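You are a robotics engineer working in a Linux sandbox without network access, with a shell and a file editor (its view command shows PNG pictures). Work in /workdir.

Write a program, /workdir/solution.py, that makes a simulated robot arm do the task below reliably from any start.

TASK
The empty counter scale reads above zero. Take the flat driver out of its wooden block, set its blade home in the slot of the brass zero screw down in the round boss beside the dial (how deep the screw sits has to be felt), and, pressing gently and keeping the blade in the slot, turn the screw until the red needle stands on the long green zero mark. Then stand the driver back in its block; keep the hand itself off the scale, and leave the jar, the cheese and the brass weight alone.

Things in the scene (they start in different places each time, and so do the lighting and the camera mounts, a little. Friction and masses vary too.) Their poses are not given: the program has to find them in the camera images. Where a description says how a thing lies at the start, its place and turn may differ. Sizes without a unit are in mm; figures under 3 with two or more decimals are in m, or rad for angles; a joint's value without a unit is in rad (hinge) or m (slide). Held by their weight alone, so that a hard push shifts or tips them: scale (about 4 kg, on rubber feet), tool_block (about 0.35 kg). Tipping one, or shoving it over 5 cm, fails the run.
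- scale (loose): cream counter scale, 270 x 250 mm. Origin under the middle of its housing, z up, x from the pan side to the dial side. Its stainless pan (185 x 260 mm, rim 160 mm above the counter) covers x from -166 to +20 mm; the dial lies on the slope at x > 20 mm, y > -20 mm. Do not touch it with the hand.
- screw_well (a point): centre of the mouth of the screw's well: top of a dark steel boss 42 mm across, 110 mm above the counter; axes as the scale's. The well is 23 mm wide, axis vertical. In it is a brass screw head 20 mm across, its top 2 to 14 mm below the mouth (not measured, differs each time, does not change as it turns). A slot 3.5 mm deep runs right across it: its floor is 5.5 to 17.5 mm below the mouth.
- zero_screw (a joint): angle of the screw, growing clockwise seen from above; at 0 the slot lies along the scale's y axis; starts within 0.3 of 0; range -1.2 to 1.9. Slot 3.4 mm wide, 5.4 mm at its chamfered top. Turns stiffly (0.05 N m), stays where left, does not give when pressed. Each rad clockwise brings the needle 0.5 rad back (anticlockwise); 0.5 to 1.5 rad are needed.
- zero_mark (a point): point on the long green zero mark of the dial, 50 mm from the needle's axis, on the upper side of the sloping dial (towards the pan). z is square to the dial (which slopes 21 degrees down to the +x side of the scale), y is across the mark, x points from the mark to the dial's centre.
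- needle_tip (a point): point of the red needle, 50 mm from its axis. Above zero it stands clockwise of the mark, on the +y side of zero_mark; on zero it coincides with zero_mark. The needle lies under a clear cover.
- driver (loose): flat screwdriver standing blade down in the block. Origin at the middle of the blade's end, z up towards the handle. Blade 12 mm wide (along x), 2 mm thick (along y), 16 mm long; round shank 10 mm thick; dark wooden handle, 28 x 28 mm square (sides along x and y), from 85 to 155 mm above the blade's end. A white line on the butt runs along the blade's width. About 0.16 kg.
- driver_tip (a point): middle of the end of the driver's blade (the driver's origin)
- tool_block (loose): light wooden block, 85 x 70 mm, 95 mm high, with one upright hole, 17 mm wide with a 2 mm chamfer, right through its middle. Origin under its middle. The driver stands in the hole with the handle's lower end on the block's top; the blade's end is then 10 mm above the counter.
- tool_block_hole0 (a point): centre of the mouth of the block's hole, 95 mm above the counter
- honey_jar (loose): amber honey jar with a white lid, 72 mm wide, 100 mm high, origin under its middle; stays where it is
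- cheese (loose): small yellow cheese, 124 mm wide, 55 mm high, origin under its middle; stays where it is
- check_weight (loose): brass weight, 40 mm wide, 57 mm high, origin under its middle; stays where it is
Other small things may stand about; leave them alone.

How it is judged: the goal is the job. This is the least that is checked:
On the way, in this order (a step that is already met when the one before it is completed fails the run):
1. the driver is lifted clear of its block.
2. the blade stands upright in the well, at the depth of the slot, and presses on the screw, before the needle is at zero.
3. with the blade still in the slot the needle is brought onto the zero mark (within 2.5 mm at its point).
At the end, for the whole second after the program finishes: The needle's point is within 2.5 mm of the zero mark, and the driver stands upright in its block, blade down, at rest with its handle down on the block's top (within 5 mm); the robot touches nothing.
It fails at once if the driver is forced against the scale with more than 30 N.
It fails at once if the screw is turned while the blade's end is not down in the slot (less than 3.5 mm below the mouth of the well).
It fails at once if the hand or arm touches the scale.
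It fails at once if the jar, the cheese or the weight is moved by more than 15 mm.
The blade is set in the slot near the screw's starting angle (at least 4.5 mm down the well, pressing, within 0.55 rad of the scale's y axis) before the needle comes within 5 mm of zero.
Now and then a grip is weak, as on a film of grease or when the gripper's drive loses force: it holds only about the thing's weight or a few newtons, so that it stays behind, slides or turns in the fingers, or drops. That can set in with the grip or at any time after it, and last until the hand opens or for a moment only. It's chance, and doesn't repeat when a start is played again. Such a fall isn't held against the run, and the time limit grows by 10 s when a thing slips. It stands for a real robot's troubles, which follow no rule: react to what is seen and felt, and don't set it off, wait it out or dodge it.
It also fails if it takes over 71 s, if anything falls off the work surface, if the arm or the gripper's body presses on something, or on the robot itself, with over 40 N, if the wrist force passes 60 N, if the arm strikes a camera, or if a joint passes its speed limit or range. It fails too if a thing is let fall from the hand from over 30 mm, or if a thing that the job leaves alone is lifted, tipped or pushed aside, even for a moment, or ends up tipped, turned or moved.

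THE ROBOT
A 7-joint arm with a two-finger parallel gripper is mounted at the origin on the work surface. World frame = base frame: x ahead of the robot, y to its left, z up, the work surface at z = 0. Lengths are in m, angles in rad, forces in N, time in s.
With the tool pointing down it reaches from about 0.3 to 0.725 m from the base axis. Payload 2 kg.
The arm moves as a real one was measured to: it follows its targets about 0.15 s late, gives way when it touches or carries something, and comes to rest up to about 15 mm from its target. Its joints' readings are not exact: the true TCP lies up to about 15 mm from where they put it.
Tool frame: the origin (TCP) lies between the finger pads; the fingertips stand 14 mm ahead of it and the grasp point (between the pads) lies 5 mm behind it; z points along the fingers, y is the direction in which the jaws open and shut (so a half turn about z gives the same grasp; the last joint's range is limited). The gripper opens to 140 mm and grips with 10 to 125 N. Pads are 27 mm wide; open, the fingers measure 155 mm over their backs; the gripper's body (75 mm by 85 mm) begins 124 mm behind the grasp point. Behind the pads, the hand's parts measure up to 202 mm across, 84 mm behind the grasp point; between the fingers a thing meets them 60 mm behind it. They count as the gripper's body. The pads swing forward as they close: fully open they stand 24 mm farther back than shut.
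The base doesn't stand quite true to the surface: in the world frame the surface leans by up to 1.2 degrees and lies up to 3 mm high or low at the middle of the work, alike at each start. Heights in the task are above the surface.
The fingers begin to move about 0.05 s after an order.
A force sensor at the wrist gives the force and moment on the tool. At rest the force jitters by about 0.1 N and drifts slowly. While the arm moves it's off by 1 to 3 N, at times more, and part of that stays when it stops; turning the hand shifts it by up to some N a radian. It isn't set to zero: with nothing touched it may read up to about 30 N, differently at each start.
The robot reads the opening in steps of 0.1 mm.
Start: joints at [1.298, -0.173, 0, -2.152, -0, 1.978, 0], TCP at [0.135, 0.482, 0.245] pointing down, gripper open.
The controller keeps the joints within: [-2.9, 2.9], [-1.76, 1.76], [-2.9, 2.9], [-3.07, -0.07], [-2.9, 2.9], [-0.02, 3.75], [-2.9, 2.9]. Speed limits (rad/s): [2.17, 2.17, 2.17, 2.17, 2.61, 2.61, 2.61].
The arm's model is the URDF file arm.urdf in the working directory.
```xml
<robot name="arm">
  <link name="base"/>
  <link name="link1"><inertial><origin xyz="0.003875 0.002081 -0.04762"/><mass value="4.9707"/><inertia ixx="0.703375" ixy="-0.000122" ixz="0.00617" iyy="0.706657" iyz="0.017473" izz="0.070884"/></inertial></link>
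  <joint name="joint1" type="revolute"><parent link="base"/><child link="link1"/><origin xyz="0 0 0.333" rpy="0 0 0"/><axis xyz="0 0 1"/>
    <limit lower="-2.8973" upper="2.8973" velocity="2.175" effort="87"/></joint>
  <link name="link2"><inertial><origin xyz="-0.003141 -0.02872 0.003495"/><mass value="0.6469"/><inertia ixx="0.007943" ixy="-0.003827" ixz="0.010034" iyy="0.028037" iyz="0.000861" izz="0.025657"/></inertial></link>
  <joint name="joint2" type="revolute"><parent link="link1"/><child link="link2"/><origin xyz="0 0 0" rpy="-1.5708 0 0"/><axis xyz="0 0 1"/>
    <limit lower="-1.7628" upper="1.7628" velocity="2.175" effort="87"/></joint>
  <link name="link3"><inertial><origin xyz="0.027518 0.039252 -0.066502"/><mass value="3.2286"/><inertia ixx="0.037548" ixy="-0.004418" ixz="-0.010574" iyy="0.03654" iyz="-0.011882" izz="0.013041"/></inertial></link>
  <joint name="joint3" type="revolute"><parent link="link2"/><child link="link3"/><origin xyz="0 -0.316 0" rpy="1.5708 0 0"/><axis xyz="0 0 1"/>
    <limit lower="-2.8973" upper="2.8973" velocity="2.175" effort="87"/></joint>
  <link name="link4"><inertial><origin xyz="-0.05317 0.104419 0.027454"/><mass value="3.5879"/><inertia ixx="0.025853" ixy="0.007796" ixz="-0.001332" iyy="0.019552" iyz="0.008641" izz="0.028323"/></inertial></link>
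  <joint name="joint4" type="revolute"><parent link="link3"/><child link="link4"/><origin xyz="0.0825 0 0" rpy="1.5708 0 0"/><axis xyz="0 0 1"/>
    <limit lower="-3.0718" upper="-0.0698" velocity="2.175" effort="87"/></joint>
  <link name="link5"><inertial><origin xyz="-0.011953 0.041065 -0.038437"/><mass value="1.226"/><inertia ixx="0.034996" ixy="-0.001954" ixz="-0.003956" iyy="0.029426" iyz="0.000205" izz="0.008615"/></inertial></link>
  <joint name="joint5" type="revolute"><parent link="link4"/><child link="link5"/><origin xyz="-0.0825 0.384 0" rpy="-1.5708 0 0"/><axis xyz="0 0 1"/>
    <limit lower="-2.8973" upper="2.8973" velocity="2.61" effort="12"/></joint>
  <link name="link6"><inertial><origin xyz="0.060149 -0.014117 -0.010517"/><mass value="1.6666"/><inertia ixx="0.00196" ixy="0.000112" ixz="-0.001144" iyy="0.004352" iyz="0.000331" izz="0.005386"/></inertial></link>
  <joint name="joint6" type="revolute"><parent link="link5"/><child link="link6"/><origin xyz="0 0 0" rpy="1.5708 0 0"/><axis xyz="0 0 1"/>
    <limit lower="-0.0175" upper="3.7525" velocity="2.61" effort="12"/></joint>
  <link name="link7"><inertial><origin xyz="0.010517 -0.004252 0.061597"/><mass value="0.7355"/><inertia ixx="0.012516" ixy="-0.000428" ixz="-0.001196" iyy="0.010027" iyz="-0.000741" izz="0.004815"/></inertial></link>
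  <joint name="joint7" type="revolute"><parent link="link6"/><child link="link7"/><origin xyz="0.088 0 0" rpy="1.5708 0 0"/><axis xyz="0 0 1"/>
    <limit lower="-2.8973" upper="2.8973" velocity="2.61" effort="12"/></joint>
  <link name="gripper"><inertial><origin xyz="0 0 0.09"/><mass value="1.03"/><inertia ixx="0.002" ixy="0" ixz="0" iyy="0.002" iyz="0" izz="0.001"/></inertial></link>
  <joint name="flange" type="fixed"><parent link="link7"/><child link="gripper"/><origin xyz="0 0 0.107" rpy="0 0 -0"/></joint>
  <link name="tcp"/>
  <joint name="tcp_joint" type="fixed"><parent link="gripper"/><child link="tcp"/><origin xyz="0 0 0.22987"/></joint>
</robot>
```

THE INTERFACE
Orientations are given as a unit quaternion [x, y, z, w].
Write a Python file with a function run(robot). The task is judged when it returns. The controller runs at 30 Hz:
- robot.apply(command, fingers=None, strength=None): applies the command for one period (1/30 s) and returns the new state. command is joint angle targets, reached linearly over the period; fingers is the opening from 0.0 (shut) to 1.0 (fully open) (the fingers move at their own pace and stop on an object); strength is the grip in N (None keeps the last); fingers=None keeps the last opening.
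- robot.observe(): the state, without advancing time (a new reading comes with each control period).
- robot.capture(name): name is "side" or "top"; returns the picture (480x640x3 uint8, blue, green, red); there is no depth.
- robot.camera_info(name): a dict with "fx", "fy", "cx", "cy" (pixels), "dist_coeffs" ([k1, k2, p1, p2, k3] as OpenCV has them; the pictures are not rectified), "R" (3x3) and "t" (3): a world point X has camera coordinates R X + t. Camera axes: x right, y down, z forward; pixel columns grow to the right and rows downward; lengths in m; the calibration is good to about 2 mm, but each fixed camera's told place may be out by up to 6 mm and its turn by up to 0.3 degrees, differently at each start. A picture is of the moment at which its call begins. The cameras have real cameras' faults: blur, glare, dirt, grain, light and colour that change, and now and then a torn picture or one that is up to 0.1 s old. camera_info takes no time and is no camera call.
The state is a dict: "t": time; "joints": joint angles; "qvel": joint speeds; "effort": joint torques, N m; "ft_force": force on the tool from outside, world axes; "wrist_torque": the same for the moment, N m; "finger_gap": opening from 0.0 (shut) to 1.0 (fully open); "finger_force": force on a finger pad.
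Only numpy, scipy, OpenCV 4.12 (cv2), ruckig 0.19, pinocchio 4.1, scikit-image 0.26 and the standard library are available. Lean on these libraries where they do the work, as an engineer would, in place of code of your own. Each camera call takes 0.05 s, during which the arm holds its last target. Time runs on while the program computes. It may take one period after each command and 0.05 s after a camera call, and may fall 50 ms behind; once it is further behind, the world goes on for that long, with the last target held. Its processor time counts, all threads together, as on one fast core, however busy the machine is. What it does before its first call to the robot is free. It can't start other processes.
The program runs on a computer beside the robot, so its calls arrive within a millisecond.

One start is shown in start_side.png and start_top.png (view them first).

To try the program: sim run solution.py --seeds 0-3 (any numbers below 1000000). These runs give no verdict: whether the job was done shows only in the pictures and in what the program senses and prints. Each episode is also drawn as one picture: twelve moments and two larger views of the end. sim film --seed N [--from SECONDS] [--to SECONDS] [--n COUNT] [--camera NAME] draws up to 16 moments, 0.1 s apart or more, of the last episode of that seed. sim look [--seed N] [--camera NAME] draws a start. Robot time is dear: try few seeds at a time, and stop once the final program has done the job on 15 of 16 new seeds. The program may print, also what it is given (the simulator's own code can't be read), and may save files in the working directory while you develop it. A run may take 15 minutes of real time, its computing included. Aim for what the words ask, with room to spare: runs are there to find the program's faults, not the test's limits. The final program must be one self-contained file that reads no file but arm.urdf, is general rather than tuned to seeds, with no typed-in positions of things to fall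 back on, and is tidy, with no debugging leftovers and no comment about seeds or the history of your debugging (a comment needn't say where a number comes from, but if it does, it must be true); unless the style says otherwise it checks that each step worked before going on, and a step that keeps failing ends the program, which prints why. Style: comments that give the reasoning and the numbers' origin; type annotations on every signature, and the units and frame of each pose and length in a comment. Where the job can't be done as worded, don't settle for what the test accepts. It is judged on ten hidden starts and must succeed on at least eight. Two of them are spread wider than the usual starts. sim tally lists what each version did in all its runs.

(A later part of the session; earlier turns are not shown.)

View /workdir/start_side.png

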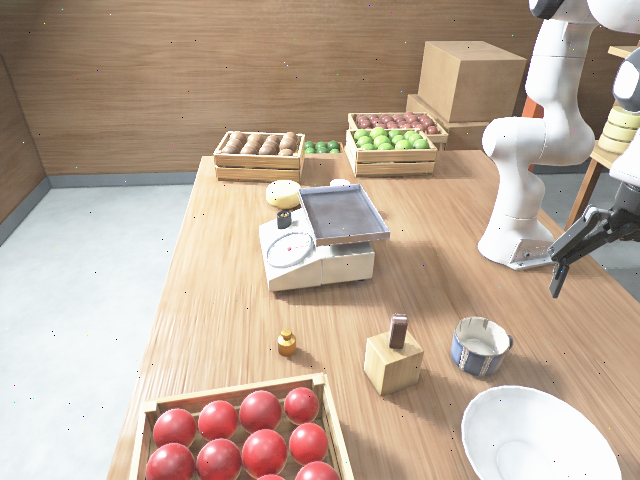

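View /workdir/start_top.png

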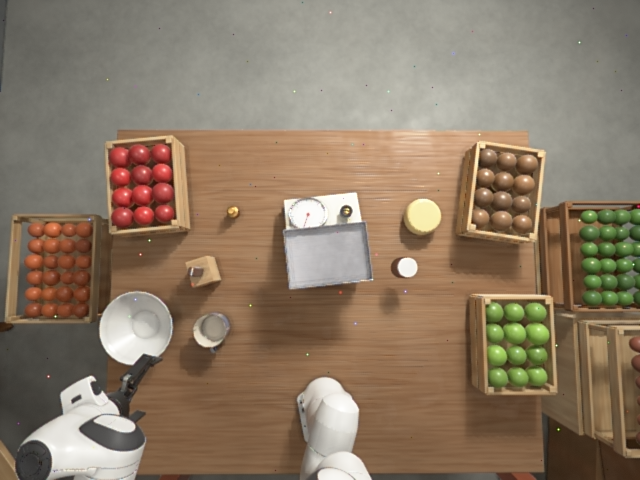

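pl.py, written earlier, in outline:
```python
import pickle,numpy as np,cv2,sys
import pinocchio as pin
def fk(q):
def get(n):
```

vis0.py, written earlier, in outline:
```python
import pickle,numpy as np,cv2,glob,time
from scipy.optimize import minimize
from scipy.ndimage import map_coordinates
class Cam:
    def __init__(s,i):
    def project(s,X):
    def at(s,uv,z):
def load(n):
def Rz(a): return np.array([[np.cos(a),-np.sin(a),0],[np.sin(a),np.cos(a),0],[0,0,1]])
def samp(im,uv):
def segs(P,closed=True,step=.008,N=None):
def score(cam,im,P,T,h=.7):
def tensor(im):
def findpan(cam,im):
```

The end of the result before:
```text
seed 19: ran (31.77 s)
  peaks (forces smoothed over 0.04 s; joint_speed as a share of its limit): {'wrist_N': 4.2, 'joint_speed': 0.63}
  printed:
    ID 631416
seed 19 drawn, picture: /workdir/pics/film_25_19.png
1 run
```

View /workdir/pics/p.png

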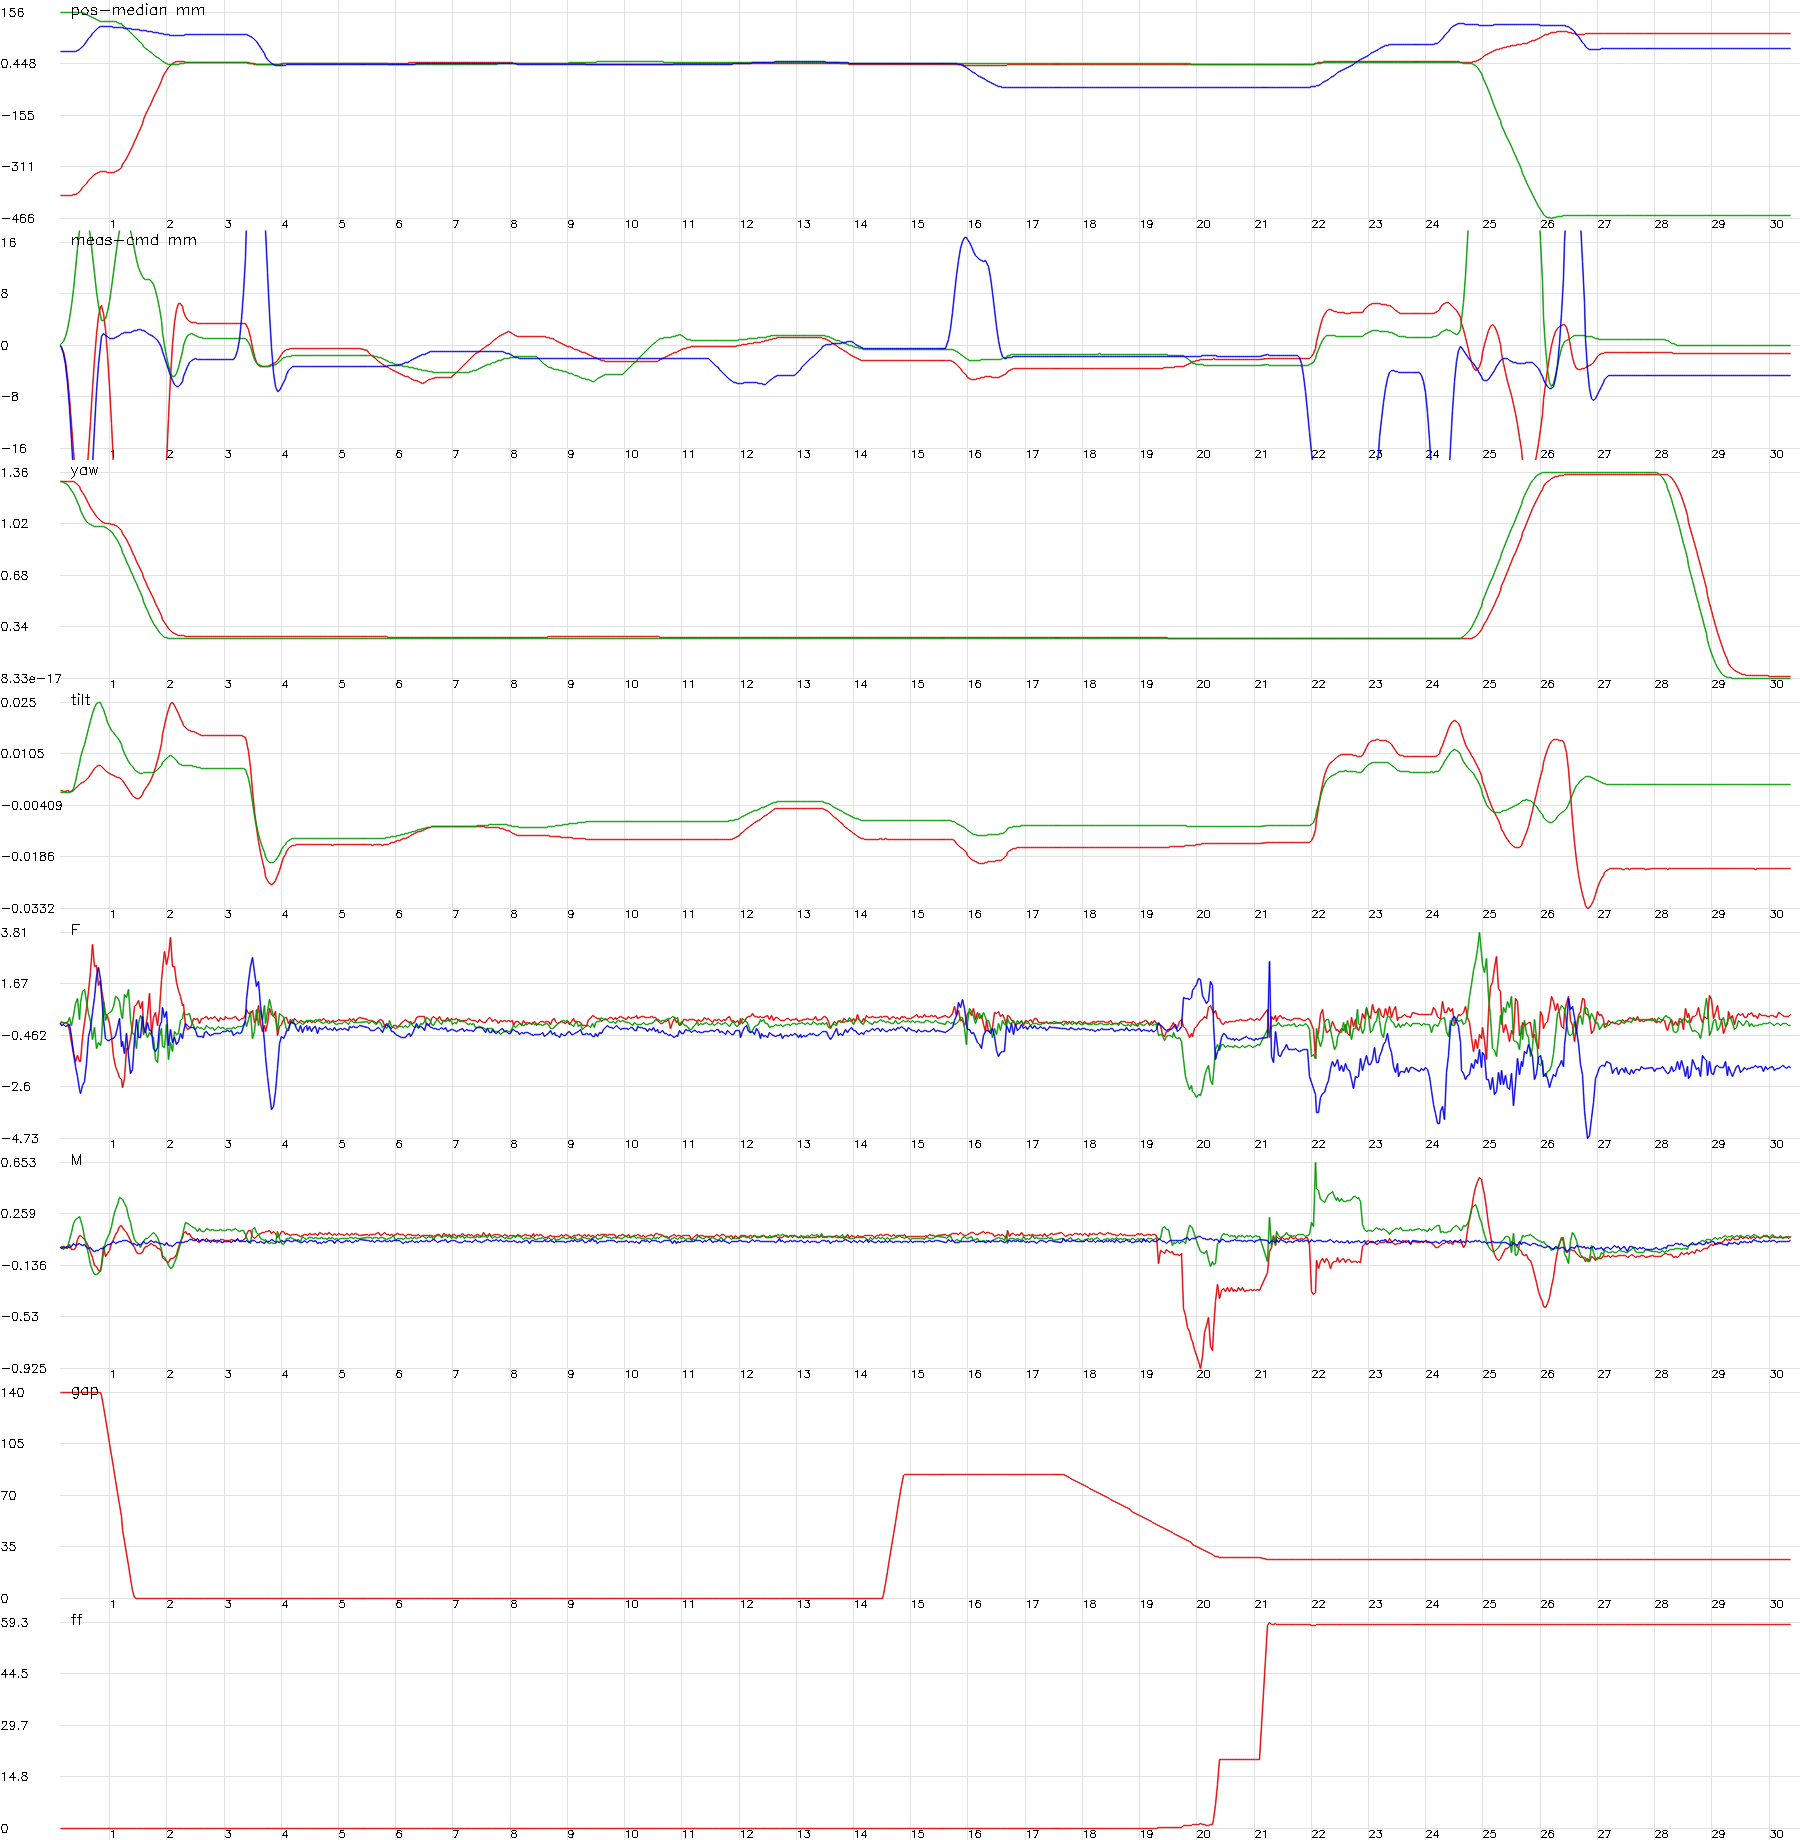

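```bash
cd /workdir; cat > a1.py <<'E'
from pl import *
np.set_printoptions(precision=4,suppress=True,linewidth=170)
d,A=get(19)
m=(A['t']>4)&(A['t']<17.5);t=A['t'][m]
plot(t,[('j%d cmd,meas mrad'%(j+1),np.c_[A['cmd'][m,j]-A['cmd'][m,j][0],A['joints'][m,j]-A['cmd'][m,j][0]]*1e3,(-35,35)) for j in range(7)],H=200)
for i in np.where((A['t']>19.1)&(A['t']<20.5))[0][::2]: print('%.2f %.1f %.3f'%(A['t'][i],A['finger_gap'][i]*140,A['finger_force'][i]),A['ft_force'][i],A['wrist_torque'][i],A['joints'][i]-A['cmd'][i])
for tt in(3,5,17,23.8,27.8,30):
    i=np.searchsorted(A['t'],tt);print(tt,(A['joints'][i]-A['cmd'][i])*1e3,A['effort'][i],A['finger_gap'][i]*140)
from vis0 import Cam
T=[]
for t,n,im,i in d['pics'][2:]:
    c=Cam(d['info'][n]);p=A['p'][i-1];u=c.project(p[:3]-[0,0,.03]).astype(int);h=60
    o=cv2.resize(im[u[1]-h:u[1]+h,u[0]-h:u[0]+h],None,fx=4,fy=4,interpolation=cv2.INTER_CUBIC)
    for dz in(0,.014):cv2.circle(o,tuple(((c.project(p[:3]-[0,0,dz])-u+h+.5)*4).astype(int)),2,(0,255,0),-1)
    T.append(o)
T+=[T[0]*0]*2
cv2.imwrite('pics/a.png',np.vstack([np.hstack(T[i:i+4]) for i in range(0,16,4)]))
E
python3 a1.py
```

View /workdir/pics/p.png

View /workdir/pics/a.png

```text
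19.13 53.5 0.000 [-1.7556 -4.4309  4.468 ] [0.0621 0.1107 0.0781] [ 0.0015  0.0077 -0.0004  0.0107  0.     -0.0218 -0.0033]
19.20 52.1 0.000 [-1.716  -4.5129  4.4861] [0.0574 0.1082 0.0818] [ 0.0015  0.0077 -0.0004  0.0107  0.     -0.0218 -0.0033]
19.27 50.6 0.000 [-1.6879 -4.4803  4.4128] [0.0618 0.0959 0.0706] [ 0.0015  0.0077 -0.0004  0.0107  0.     -0.0218 -0.0033]
19.33 49.2 0.204 [-1.8448 -4.9716  4.7778] [-0.163   0.1047  0.0869] [ 0.0015  0.0077 -0.0004  0.0107  0.     -0.0218 -0.0033]
19.40 47.8 0.109 [-2.2603 -4.9507  4.5984] [-0.0708  0.1848  0.0674] [ 0.0014  0.0077 -0.0004  0.0107  0.     -0.0218 -0.0033]
19.47 46.5 0.091 [-2.1558 -4.9782  4.4457] [-0.0548  0.1744  0.0592] [ 0.0013  0.0077 -0.0005  0.0107  0.     -0.0218 -0.0033]
19.53 45.1 0.152 [-1.9941 -4.9676  4.481 ] [-0.0733  0.1096  0.0805] [ 0.0013  0.0077 -0.0005  0.0107  0.     -0.0217 -0.0033]
19.60 43.7 0.148 [-1.7859 -4.8491  4.6317] [-0.0933  0.0725  0.0769] [ 0.0013  0.0077 -0.0006  0.0107  0.     -0.0216 -0.0033]
19.67 42.2 0.159 [-1.9932 -5.0668  4.3886] [-0.0902  0.086   0.0785] [ 0.0013  0.0077 -0.0007  0.0107  0.     -0.0216 -0.0033]
19.73 40.8 0.159 [-1.64   -5.186   4.5986] [-0.0844  0.0821  0.0823] [ 0.0012  0.0077 -0.0007  0.0107  0.     -0.0215 -0.0033]
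19.80 39.4 0.736 [-2.0062 -6.6418  5.757 ] [-0.5577  0.067   0.0913] [ 0.0012  0.0077 -0.0011  0.0107  0.     -0.0215 -0.0033]
19.87 38.1 0.802 [-2.4161 -7.2007  5.7548] [-0.6781  0.2044  0.0821] [ 0.001   0.0077 -0.0018  0.0107  0.     -0.0215 -0.0033]
19.93 36.7 0.894 [-2.3581 -7.2942  6.1228] [-0.7559  0.1831  0.0964] [ 0.0007  0.0077 -0.0022  0.0107  0.     -0.0215 -0.0033]
20.00 35.3 1.029 [-1.9372 -7.5393  6.345 ] [-0.8635  0.0927  0.1008] [ 0.0005  0.0077 -0.0024  0.0107  0.     -0.0214 -0.0033]
20.07 33.9 1.171 [-1.7116 -7.4504  6.5575] [-0.9599  0.0096  0.1074] [ 0.0005  0.0077 -0.0026  0.0108  0.     -0.0213 -0.0033]
20.13 32.4 0.920 [-1.537  -6.6641  5.7167] [-0.6876 -0.0069  0.0923] [ 0.0005  0.0077 -0.0027  0.0109  0.     -0.0213 -0.0033]
20.20 31.1 0.851 [-1.1709 -6.2013  5.6922] [-0.5696 -0.0571  0.0853] [ 0.0005  0.0077 -0.0027  0.0109  0.     -0.0213 -0.0033]
20.27 29.7 1.083 [-1.26   -6.9971  6.3074] [-0.8276 -0.0713  0.0862] [ 0.0004  0.0077 -0.0028  0.011   0.     -0.0213 -0.0033]
20.33 28.4 6.731 [-1.2671 -5.5213  3.2541] [-0.448  -0.0852  0.0856] [ 0.0004  0.0077 -0.0028  0.0109  0.     -0.0213 -0.0033]
20.40 27.6 19.647 [-1.5915 -5.5618  3.7618] [-0.4279  0.075   0.0669] [ 0.0004  0.0077 -0.0028  0.0108  0.     -0.0213 -0.0033]
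20.47 27.6 19.781 [-1.8516 -5.3499  4.3281] [-0.348   0.1435  0.085 ] [ 0.0004  0.0077 -0.0028  0.0108  0.     -0.0213 -0.0033]
3 [ 12.8313  -7.6677 -14.3453 -20.0231   0.0102  28.7168 -13.9993] [ -0.3175 -38.559    1.0331  25.2127   0.7975   1.8521   0.3707] 0.0
5 [ 12.7676  18.2219 -14.3382  21.4039   0.0082 -23.3922 -13.6552] [ -0.3203 -42.0667   1.0601  24.3749   0.7854   3.381    0.3625] 0.0
17 [  1.5024   7.7439  -0.3545  10.6655   0.0083 -21.8248  -3.259 ] [ -0.2366 -41.5306   0.166   23.7119   0.598    3.4515   0.1537] 83.94999999999999
23.8 [ 0.4272  4.5711 -2.7925 -7.2949  0.0119 22.7722 -3.2566] [  0.8754 -40.7483   1.1856  25.4918   0.7741   1.9983   0.0872] 26.334999999999997
27.8 [ 11.732   21.6465 -10.8417  23.3093   0.0068 -23.7115  17.124 ] [ -0.5747 -44.2458   0.7026  25.0595   0.6547   3.3379  -0.3703] 26.334999999999997
30 [ 10.3346  21.6458 -10.8453  23.3081   0.0076 -23.7102 -13.2817] [ -0.5029 -44.3483   0.6716  25.1517   0.7922   3.4466   0.3751] 26.334999999999997
```

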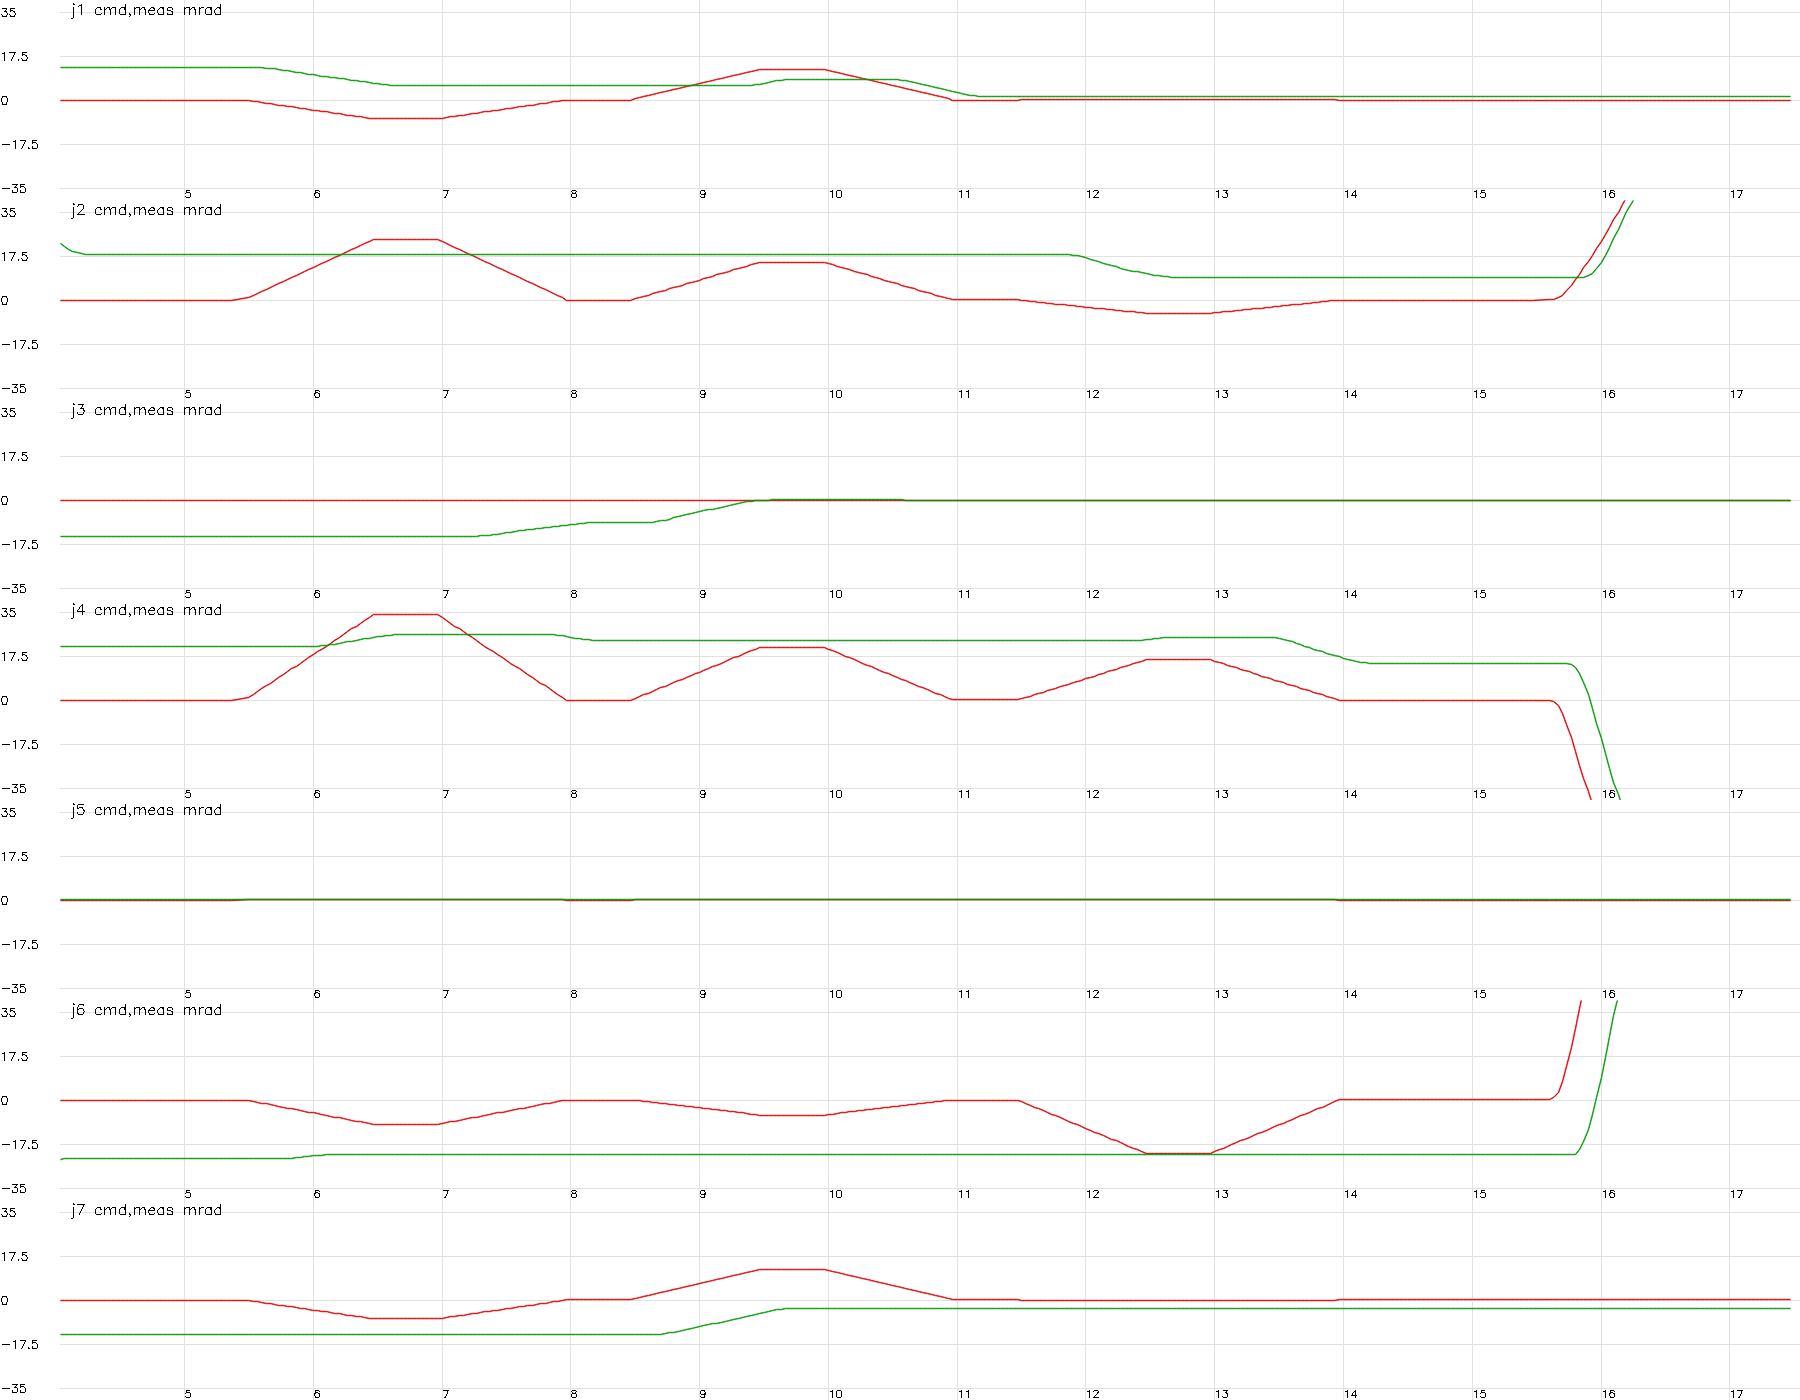

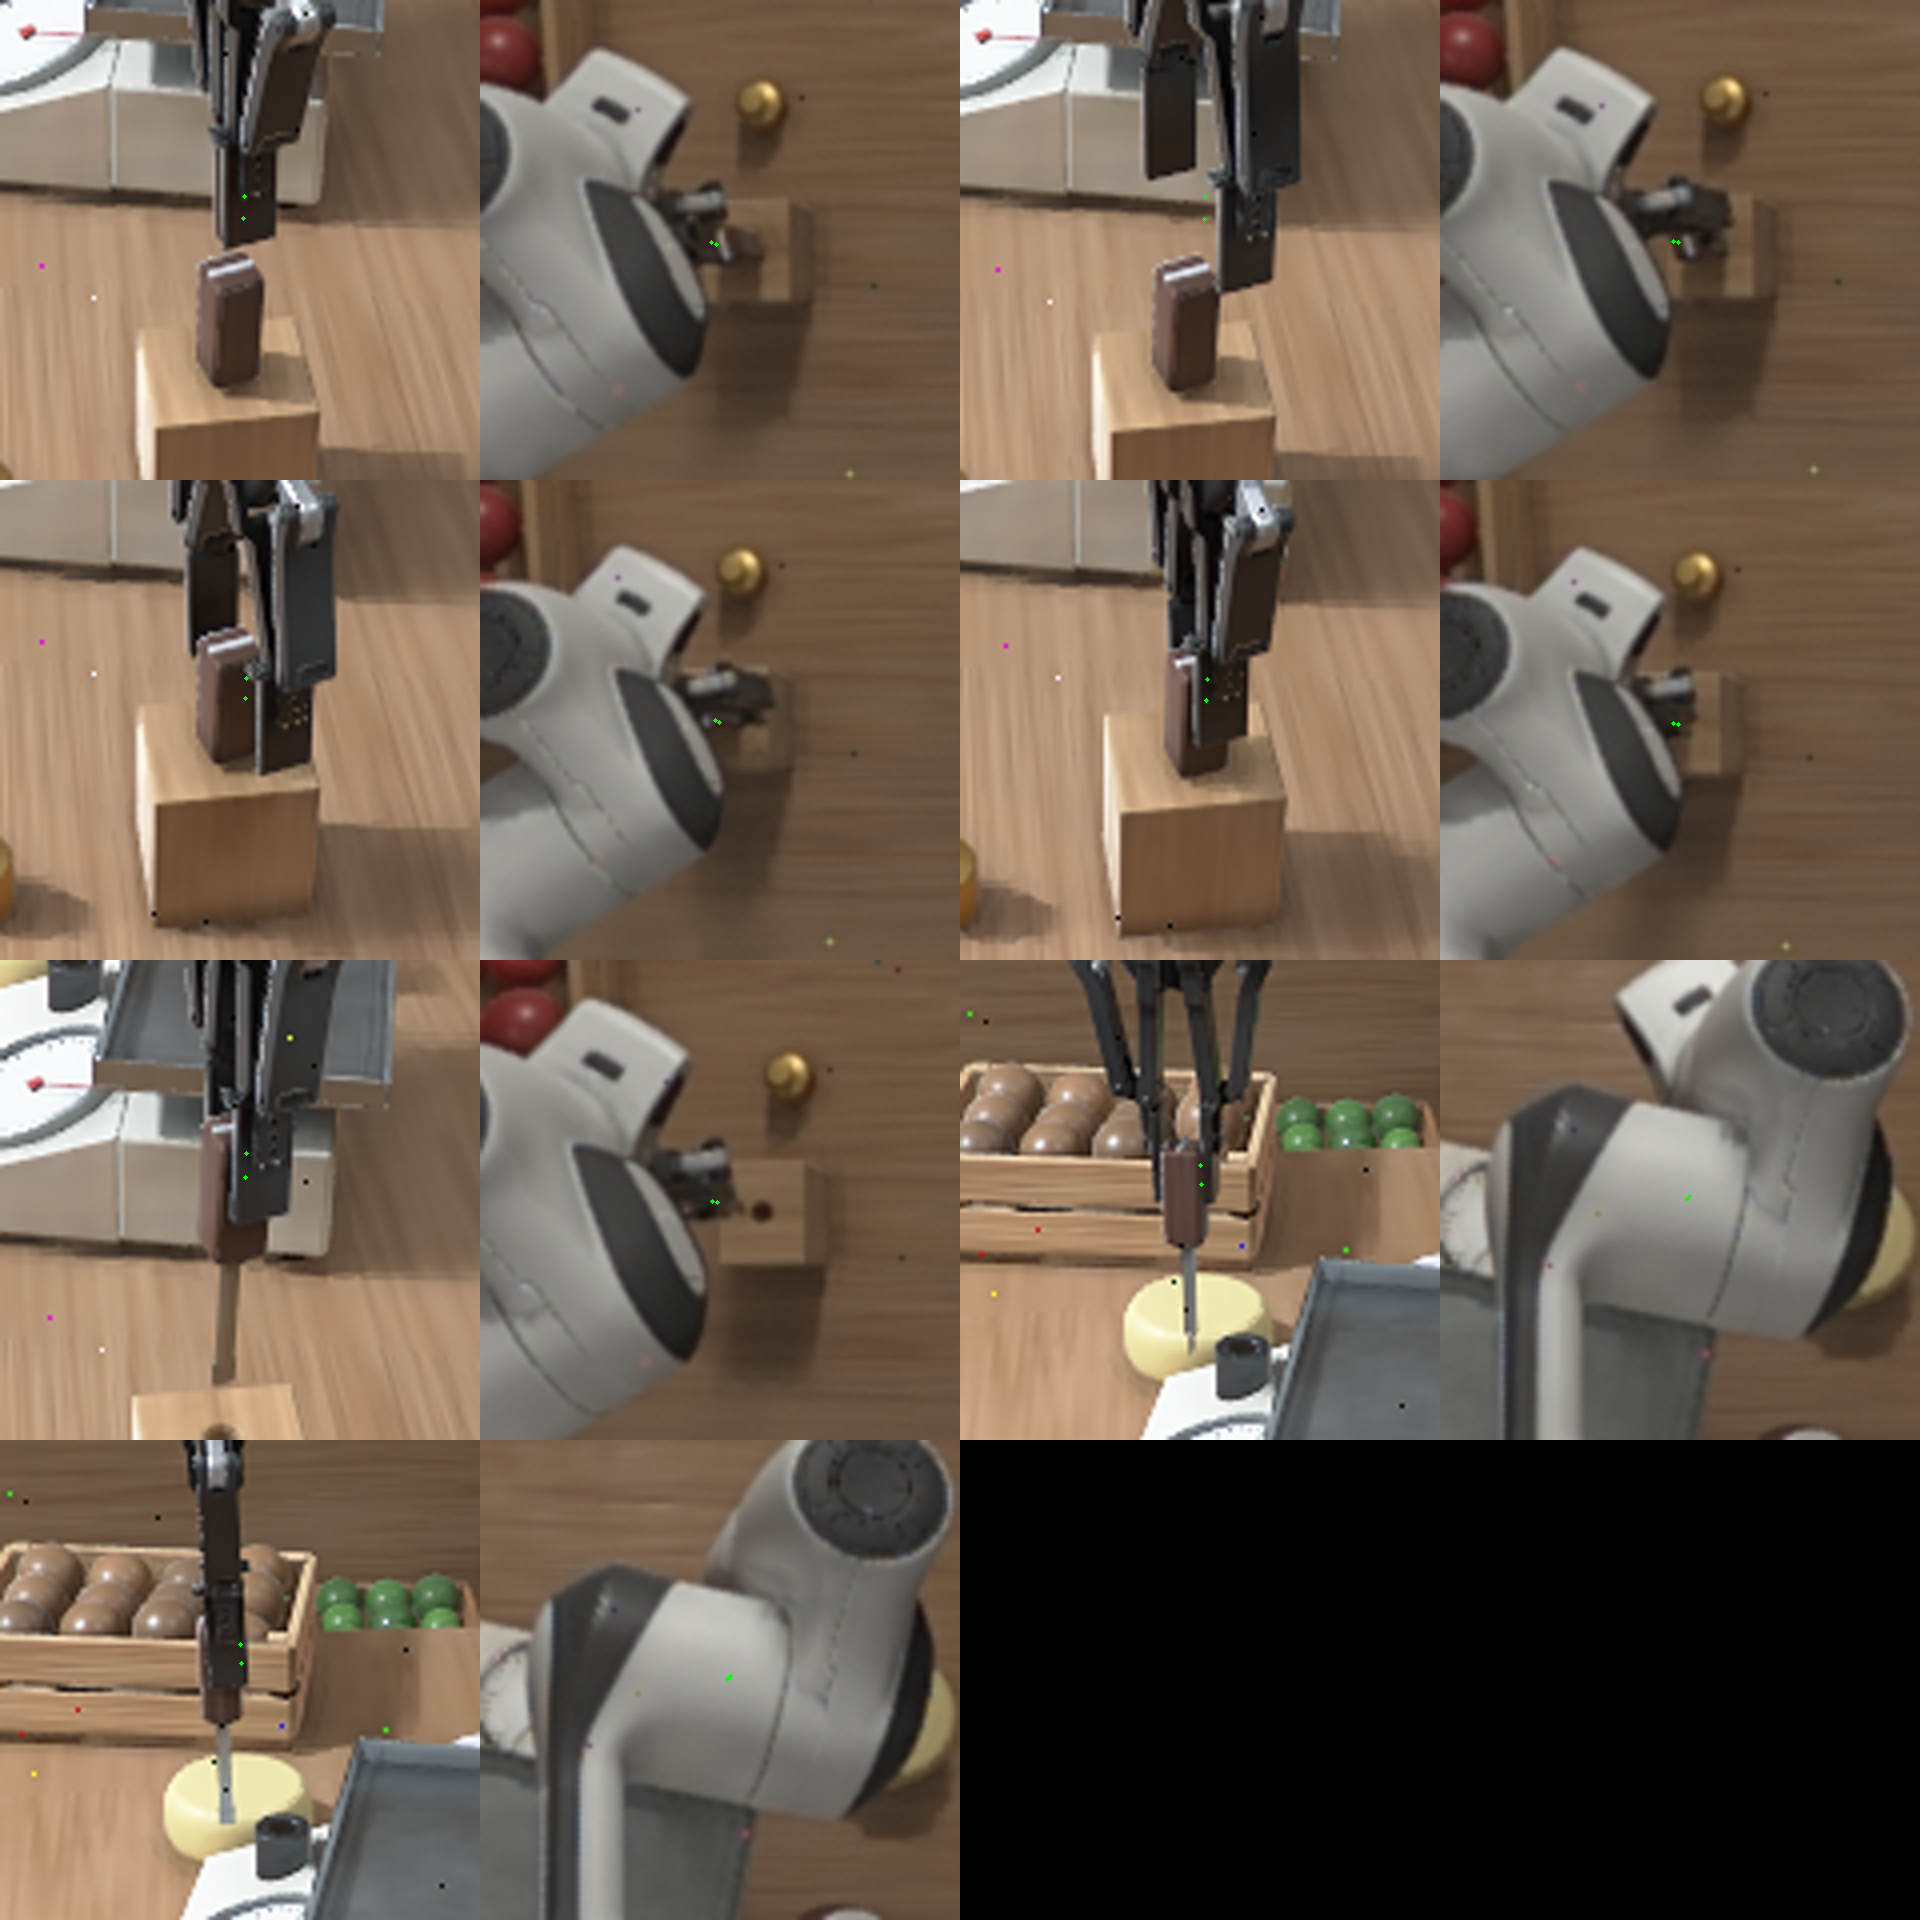

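```bash
cd /workdir; export OMP_NUM_THREADS=1 OPENBLAS_NUM_THREADS=1; cat > id.py <<'E'
from pl import *
np.set_printoptions(precision=3,suppress=True,linewidth=170)
d,A=get(19);q=A['joints'];N=len(q);print(np.unique(np.round(np.diff(A['t']),3),return_counts=True))
G=np.array([pin.computeGeneralizedGravity(M,Dt,x).copy() for x in q])
for fr,off in(('tcp',0),('gripper',0)):
  Fi=M.getFrameId(fr);J=np.array([pin.computeFrameJacobian(M,Dt,x,Fi,pin.LOCAL_WORLD_ALIGNED) for x in q])
  for lag in(0,.5,1,1.5,2):
    c=np.array([np.interp(np.arange(N)-lag,np.arange(N),A['cmd'][:,j]) for j in range(7)]).T
    e=c-q;v=A['qvel'];X=[]
    for i in range(N):
        Jt,Jr=J[i,:3],J[i,3:]
        X.append(np.c_[np.diag(e[i]),Jt.T@Jt@e[i],Jr.T@Jr@e[i],-np.diag(v[i]),-Jt.T@Jt@v[i],-Jr.T@Jr@v[i],G[i],np.eye(7)])
    X=np.array(X);m=A['t']<19;Y=A['effort'][m].ravel();X=X[m].reshape(len(Y),-1);w=np.linalg.lstsq(X,Y,rcond=None)[0];print(fr,lag,w,(X@w-Y).std())
tau=A['effort']-G;vs=np.gradient(q,A['t'],axis=0);acc=np.gradient(vs,A['t'],axis=0)
tau2=A['effort']-np.array([pin.rnea(M,Dt,a,b,c).copy() for a,b,c in zip(q,vs,acc)])
for j in range(7):
    for s in(1,-1):
        for lo,hi in((.003,.05),(.05,.3),(.3,2)):
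            m=(s*vs[:,j]>lo)&(s*vs[:,j]<hi)&((A['t']<19)|(j in(0,6)))
            print('j%d %+d %.2f: %.2f (%d)'%(j+1,s,hi,np.median(tau2[m,j]) if m.any() else 0,m.sum()),end=' | ')
    print()
E
python3 id.py
```

```text
(array([0.033, 0.133]), array([883,   6]))
tcp 0 [  47.704   66.017   55.606    3.952 5252.798   28.02    17.042  339.28   -15.532    9.397    9.525  -12.029    2.456   45.316    4.08     3.514   27.906   -2.446
    1.018    0.03     0.058   -0.041   -0.289    0.217    0.036    0.224] 0.3543167327738968
tcp 0.5 [  56.044   72.784   49.52     4.477 4172.587   30.842   18.678  390.2    -19.307    9.662    9.837  -11.294    2.797   41.721    4.342    3.516   29.312   -2.77
    1.019    0.024    0.209   -0.052   -0.36     0.21     0.008    0.239] 0.329179593670706
tcp 1 [  66.022   80.576   42.134    4.834 2790.617   33.729   20.136  451.354  -23.678    9.836   10.16   -10.384    3.124   36.368    4.565    3.36    30.463   -3.064
    1.021    0.017    0.393   -0.064   -0.45     0.197   -0.021    0.259] 0.3055979435998893
tcp 1.5 [  74.743   88.59    35.036    4.661 1409.974   36.429   21.443  509.447  -28.034    9.534   10.278   -9.285    3.306   31.245    4.609    3.09    29.292   -3.211
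    1.022    0.005    0.57    -0.078   -0.537    0.186   -0.046    0.279] 0.29470559097090593
tcp 2 [  83.339   97.579   27.379    3.903 -213.962   39.035   22.962  570.01   -32.724    8.906   10.357   -8.203    3.396   24.379    4.555    2.751   26.721   -3.253
    1.024   -0.014    0.773   -0.094   -0.639    0.171   -0.067    0.299] 0.300025464241985
gripper 0 [  22.347   35.632   66.64    13.223 1997.081   26.235   17.08   409.915    0.029    5.872    7.387   -2.584    4.468    4.625    2.782    1.94    30.603    0.825
    1.027    0.075    0.412    0.095   -0.321    0.104    0.106    0.105] 0.2595361051662531
gripper 0.5 [  25.993   35.895   63.095   15.765 1732.732   27.14    16.243  478.403    2.373    5.964    7.308   -0.921    4.933    3.385    2.815    1.767   32.83     1.093
    1.024    0.103    0.42     0.125   -0.302    0.091    0.075    0.093] 0.21152663809733008
gripper 1 [  30.941   34.215   58.693   18.97  1390.751   27.149   14.424  568.228    6.211    6.068    7.015    0.972    5.442    1.701    2.743    1.538   35.437    1.454
    1.02     0.146    0.423    0.167   -0.288    0.071    0.038    0.077] 0.14885181675471054
gripper 1.5 [ 35.644  31.247  54.355  22.064 987.017  26.453  11.921 664.622  10.59    5.956   6.598   2.738   5.779   0.119   2.515   1.314  35.758   1.726   1.015   0.191   0.414
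   0.211  -0.276   0.048   0.003   0.063] 0.08543652998808555
gripper 2 [ 41.2    26.412  49.265  25.449 413.054  24.743   8.093 781.915  16.262   5.701   6.13    4.256   6.05   -2.079   2.192   1.114  35.074   1.935   1.008   0.247   0.384
   0.263  -0.26    0.017  -0.033   0.05 ] 0.03901642666957382
j1 +1 0.05: 1.61 (9) | j1 +1 0.30: 0.00 (0) | j1 +1 2.00: 0.00 (0) | j1 -1 0.05: -0.38 (74) | j1 -1 0.30: -0.59 (24) | j1 -1 2.00: -1.01 (67) | 
j2 +1 0.05: 0.28 (24) | j2 +1 0.30: 0.51 (40) | j2 +1 2.00: 0.40 (20) | j2 -1 0.05: -3.16 (36) | j2 -1 0.30: -2.94 (12) | j2 -1 2.00: 0.00 (0) | 
j3 +1 0.05: 1.37 (63) | j3 +1 0.30: 1.39 (5) | j3 +1 2.00: 0.00 (0) | j3 -1 0.05: -0.73 (15) | j3 -1 0.30: -0.91 (11) | j3 -1 2.00: 0.00 (0) | 
j4 +1 0.05: 1.22 (31) | j4 +1 0.30: 1.27 (20) | j4 +1 2.00: 1.44 (28) | j4 -1 0.05: -0.20 (41) | j4 -1 0.30: -0.35 (30) | j4 -1 2.00: -0.63 (8) | 
j5 +1 0.05: 0.00 (0) | j5 +1 0.30: 0.00 (0) | j5 +1 2.00: 0.00 (0) | j5 -1 0.05: 0.00 (0) | j5 -1 0.30: 0.00 (0) | j5 -1 2.00: 0.00 (0) | 
j6 +1 0.05: 0.93 (28) | j6 +1 0.30: 0.89 (30) | j6 +1 2.00: 0.85 (9) | j6 -1 0.05: -0.77 (13) | j6 -1 0.30: -0.77 (15) | j6 -1 2.00: -0.73 (9) | 
j7 +1 0.05: 0.37 (52) | j7 +1 0.30: 0.38 (53) | j7 +1 2.00: 0.45 (34) | j7 -1 0.05: -0.37 (15) | j7 -1 0.30: -0.32 (5) | j7 -1 2.00: -0.41 (41) |
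```

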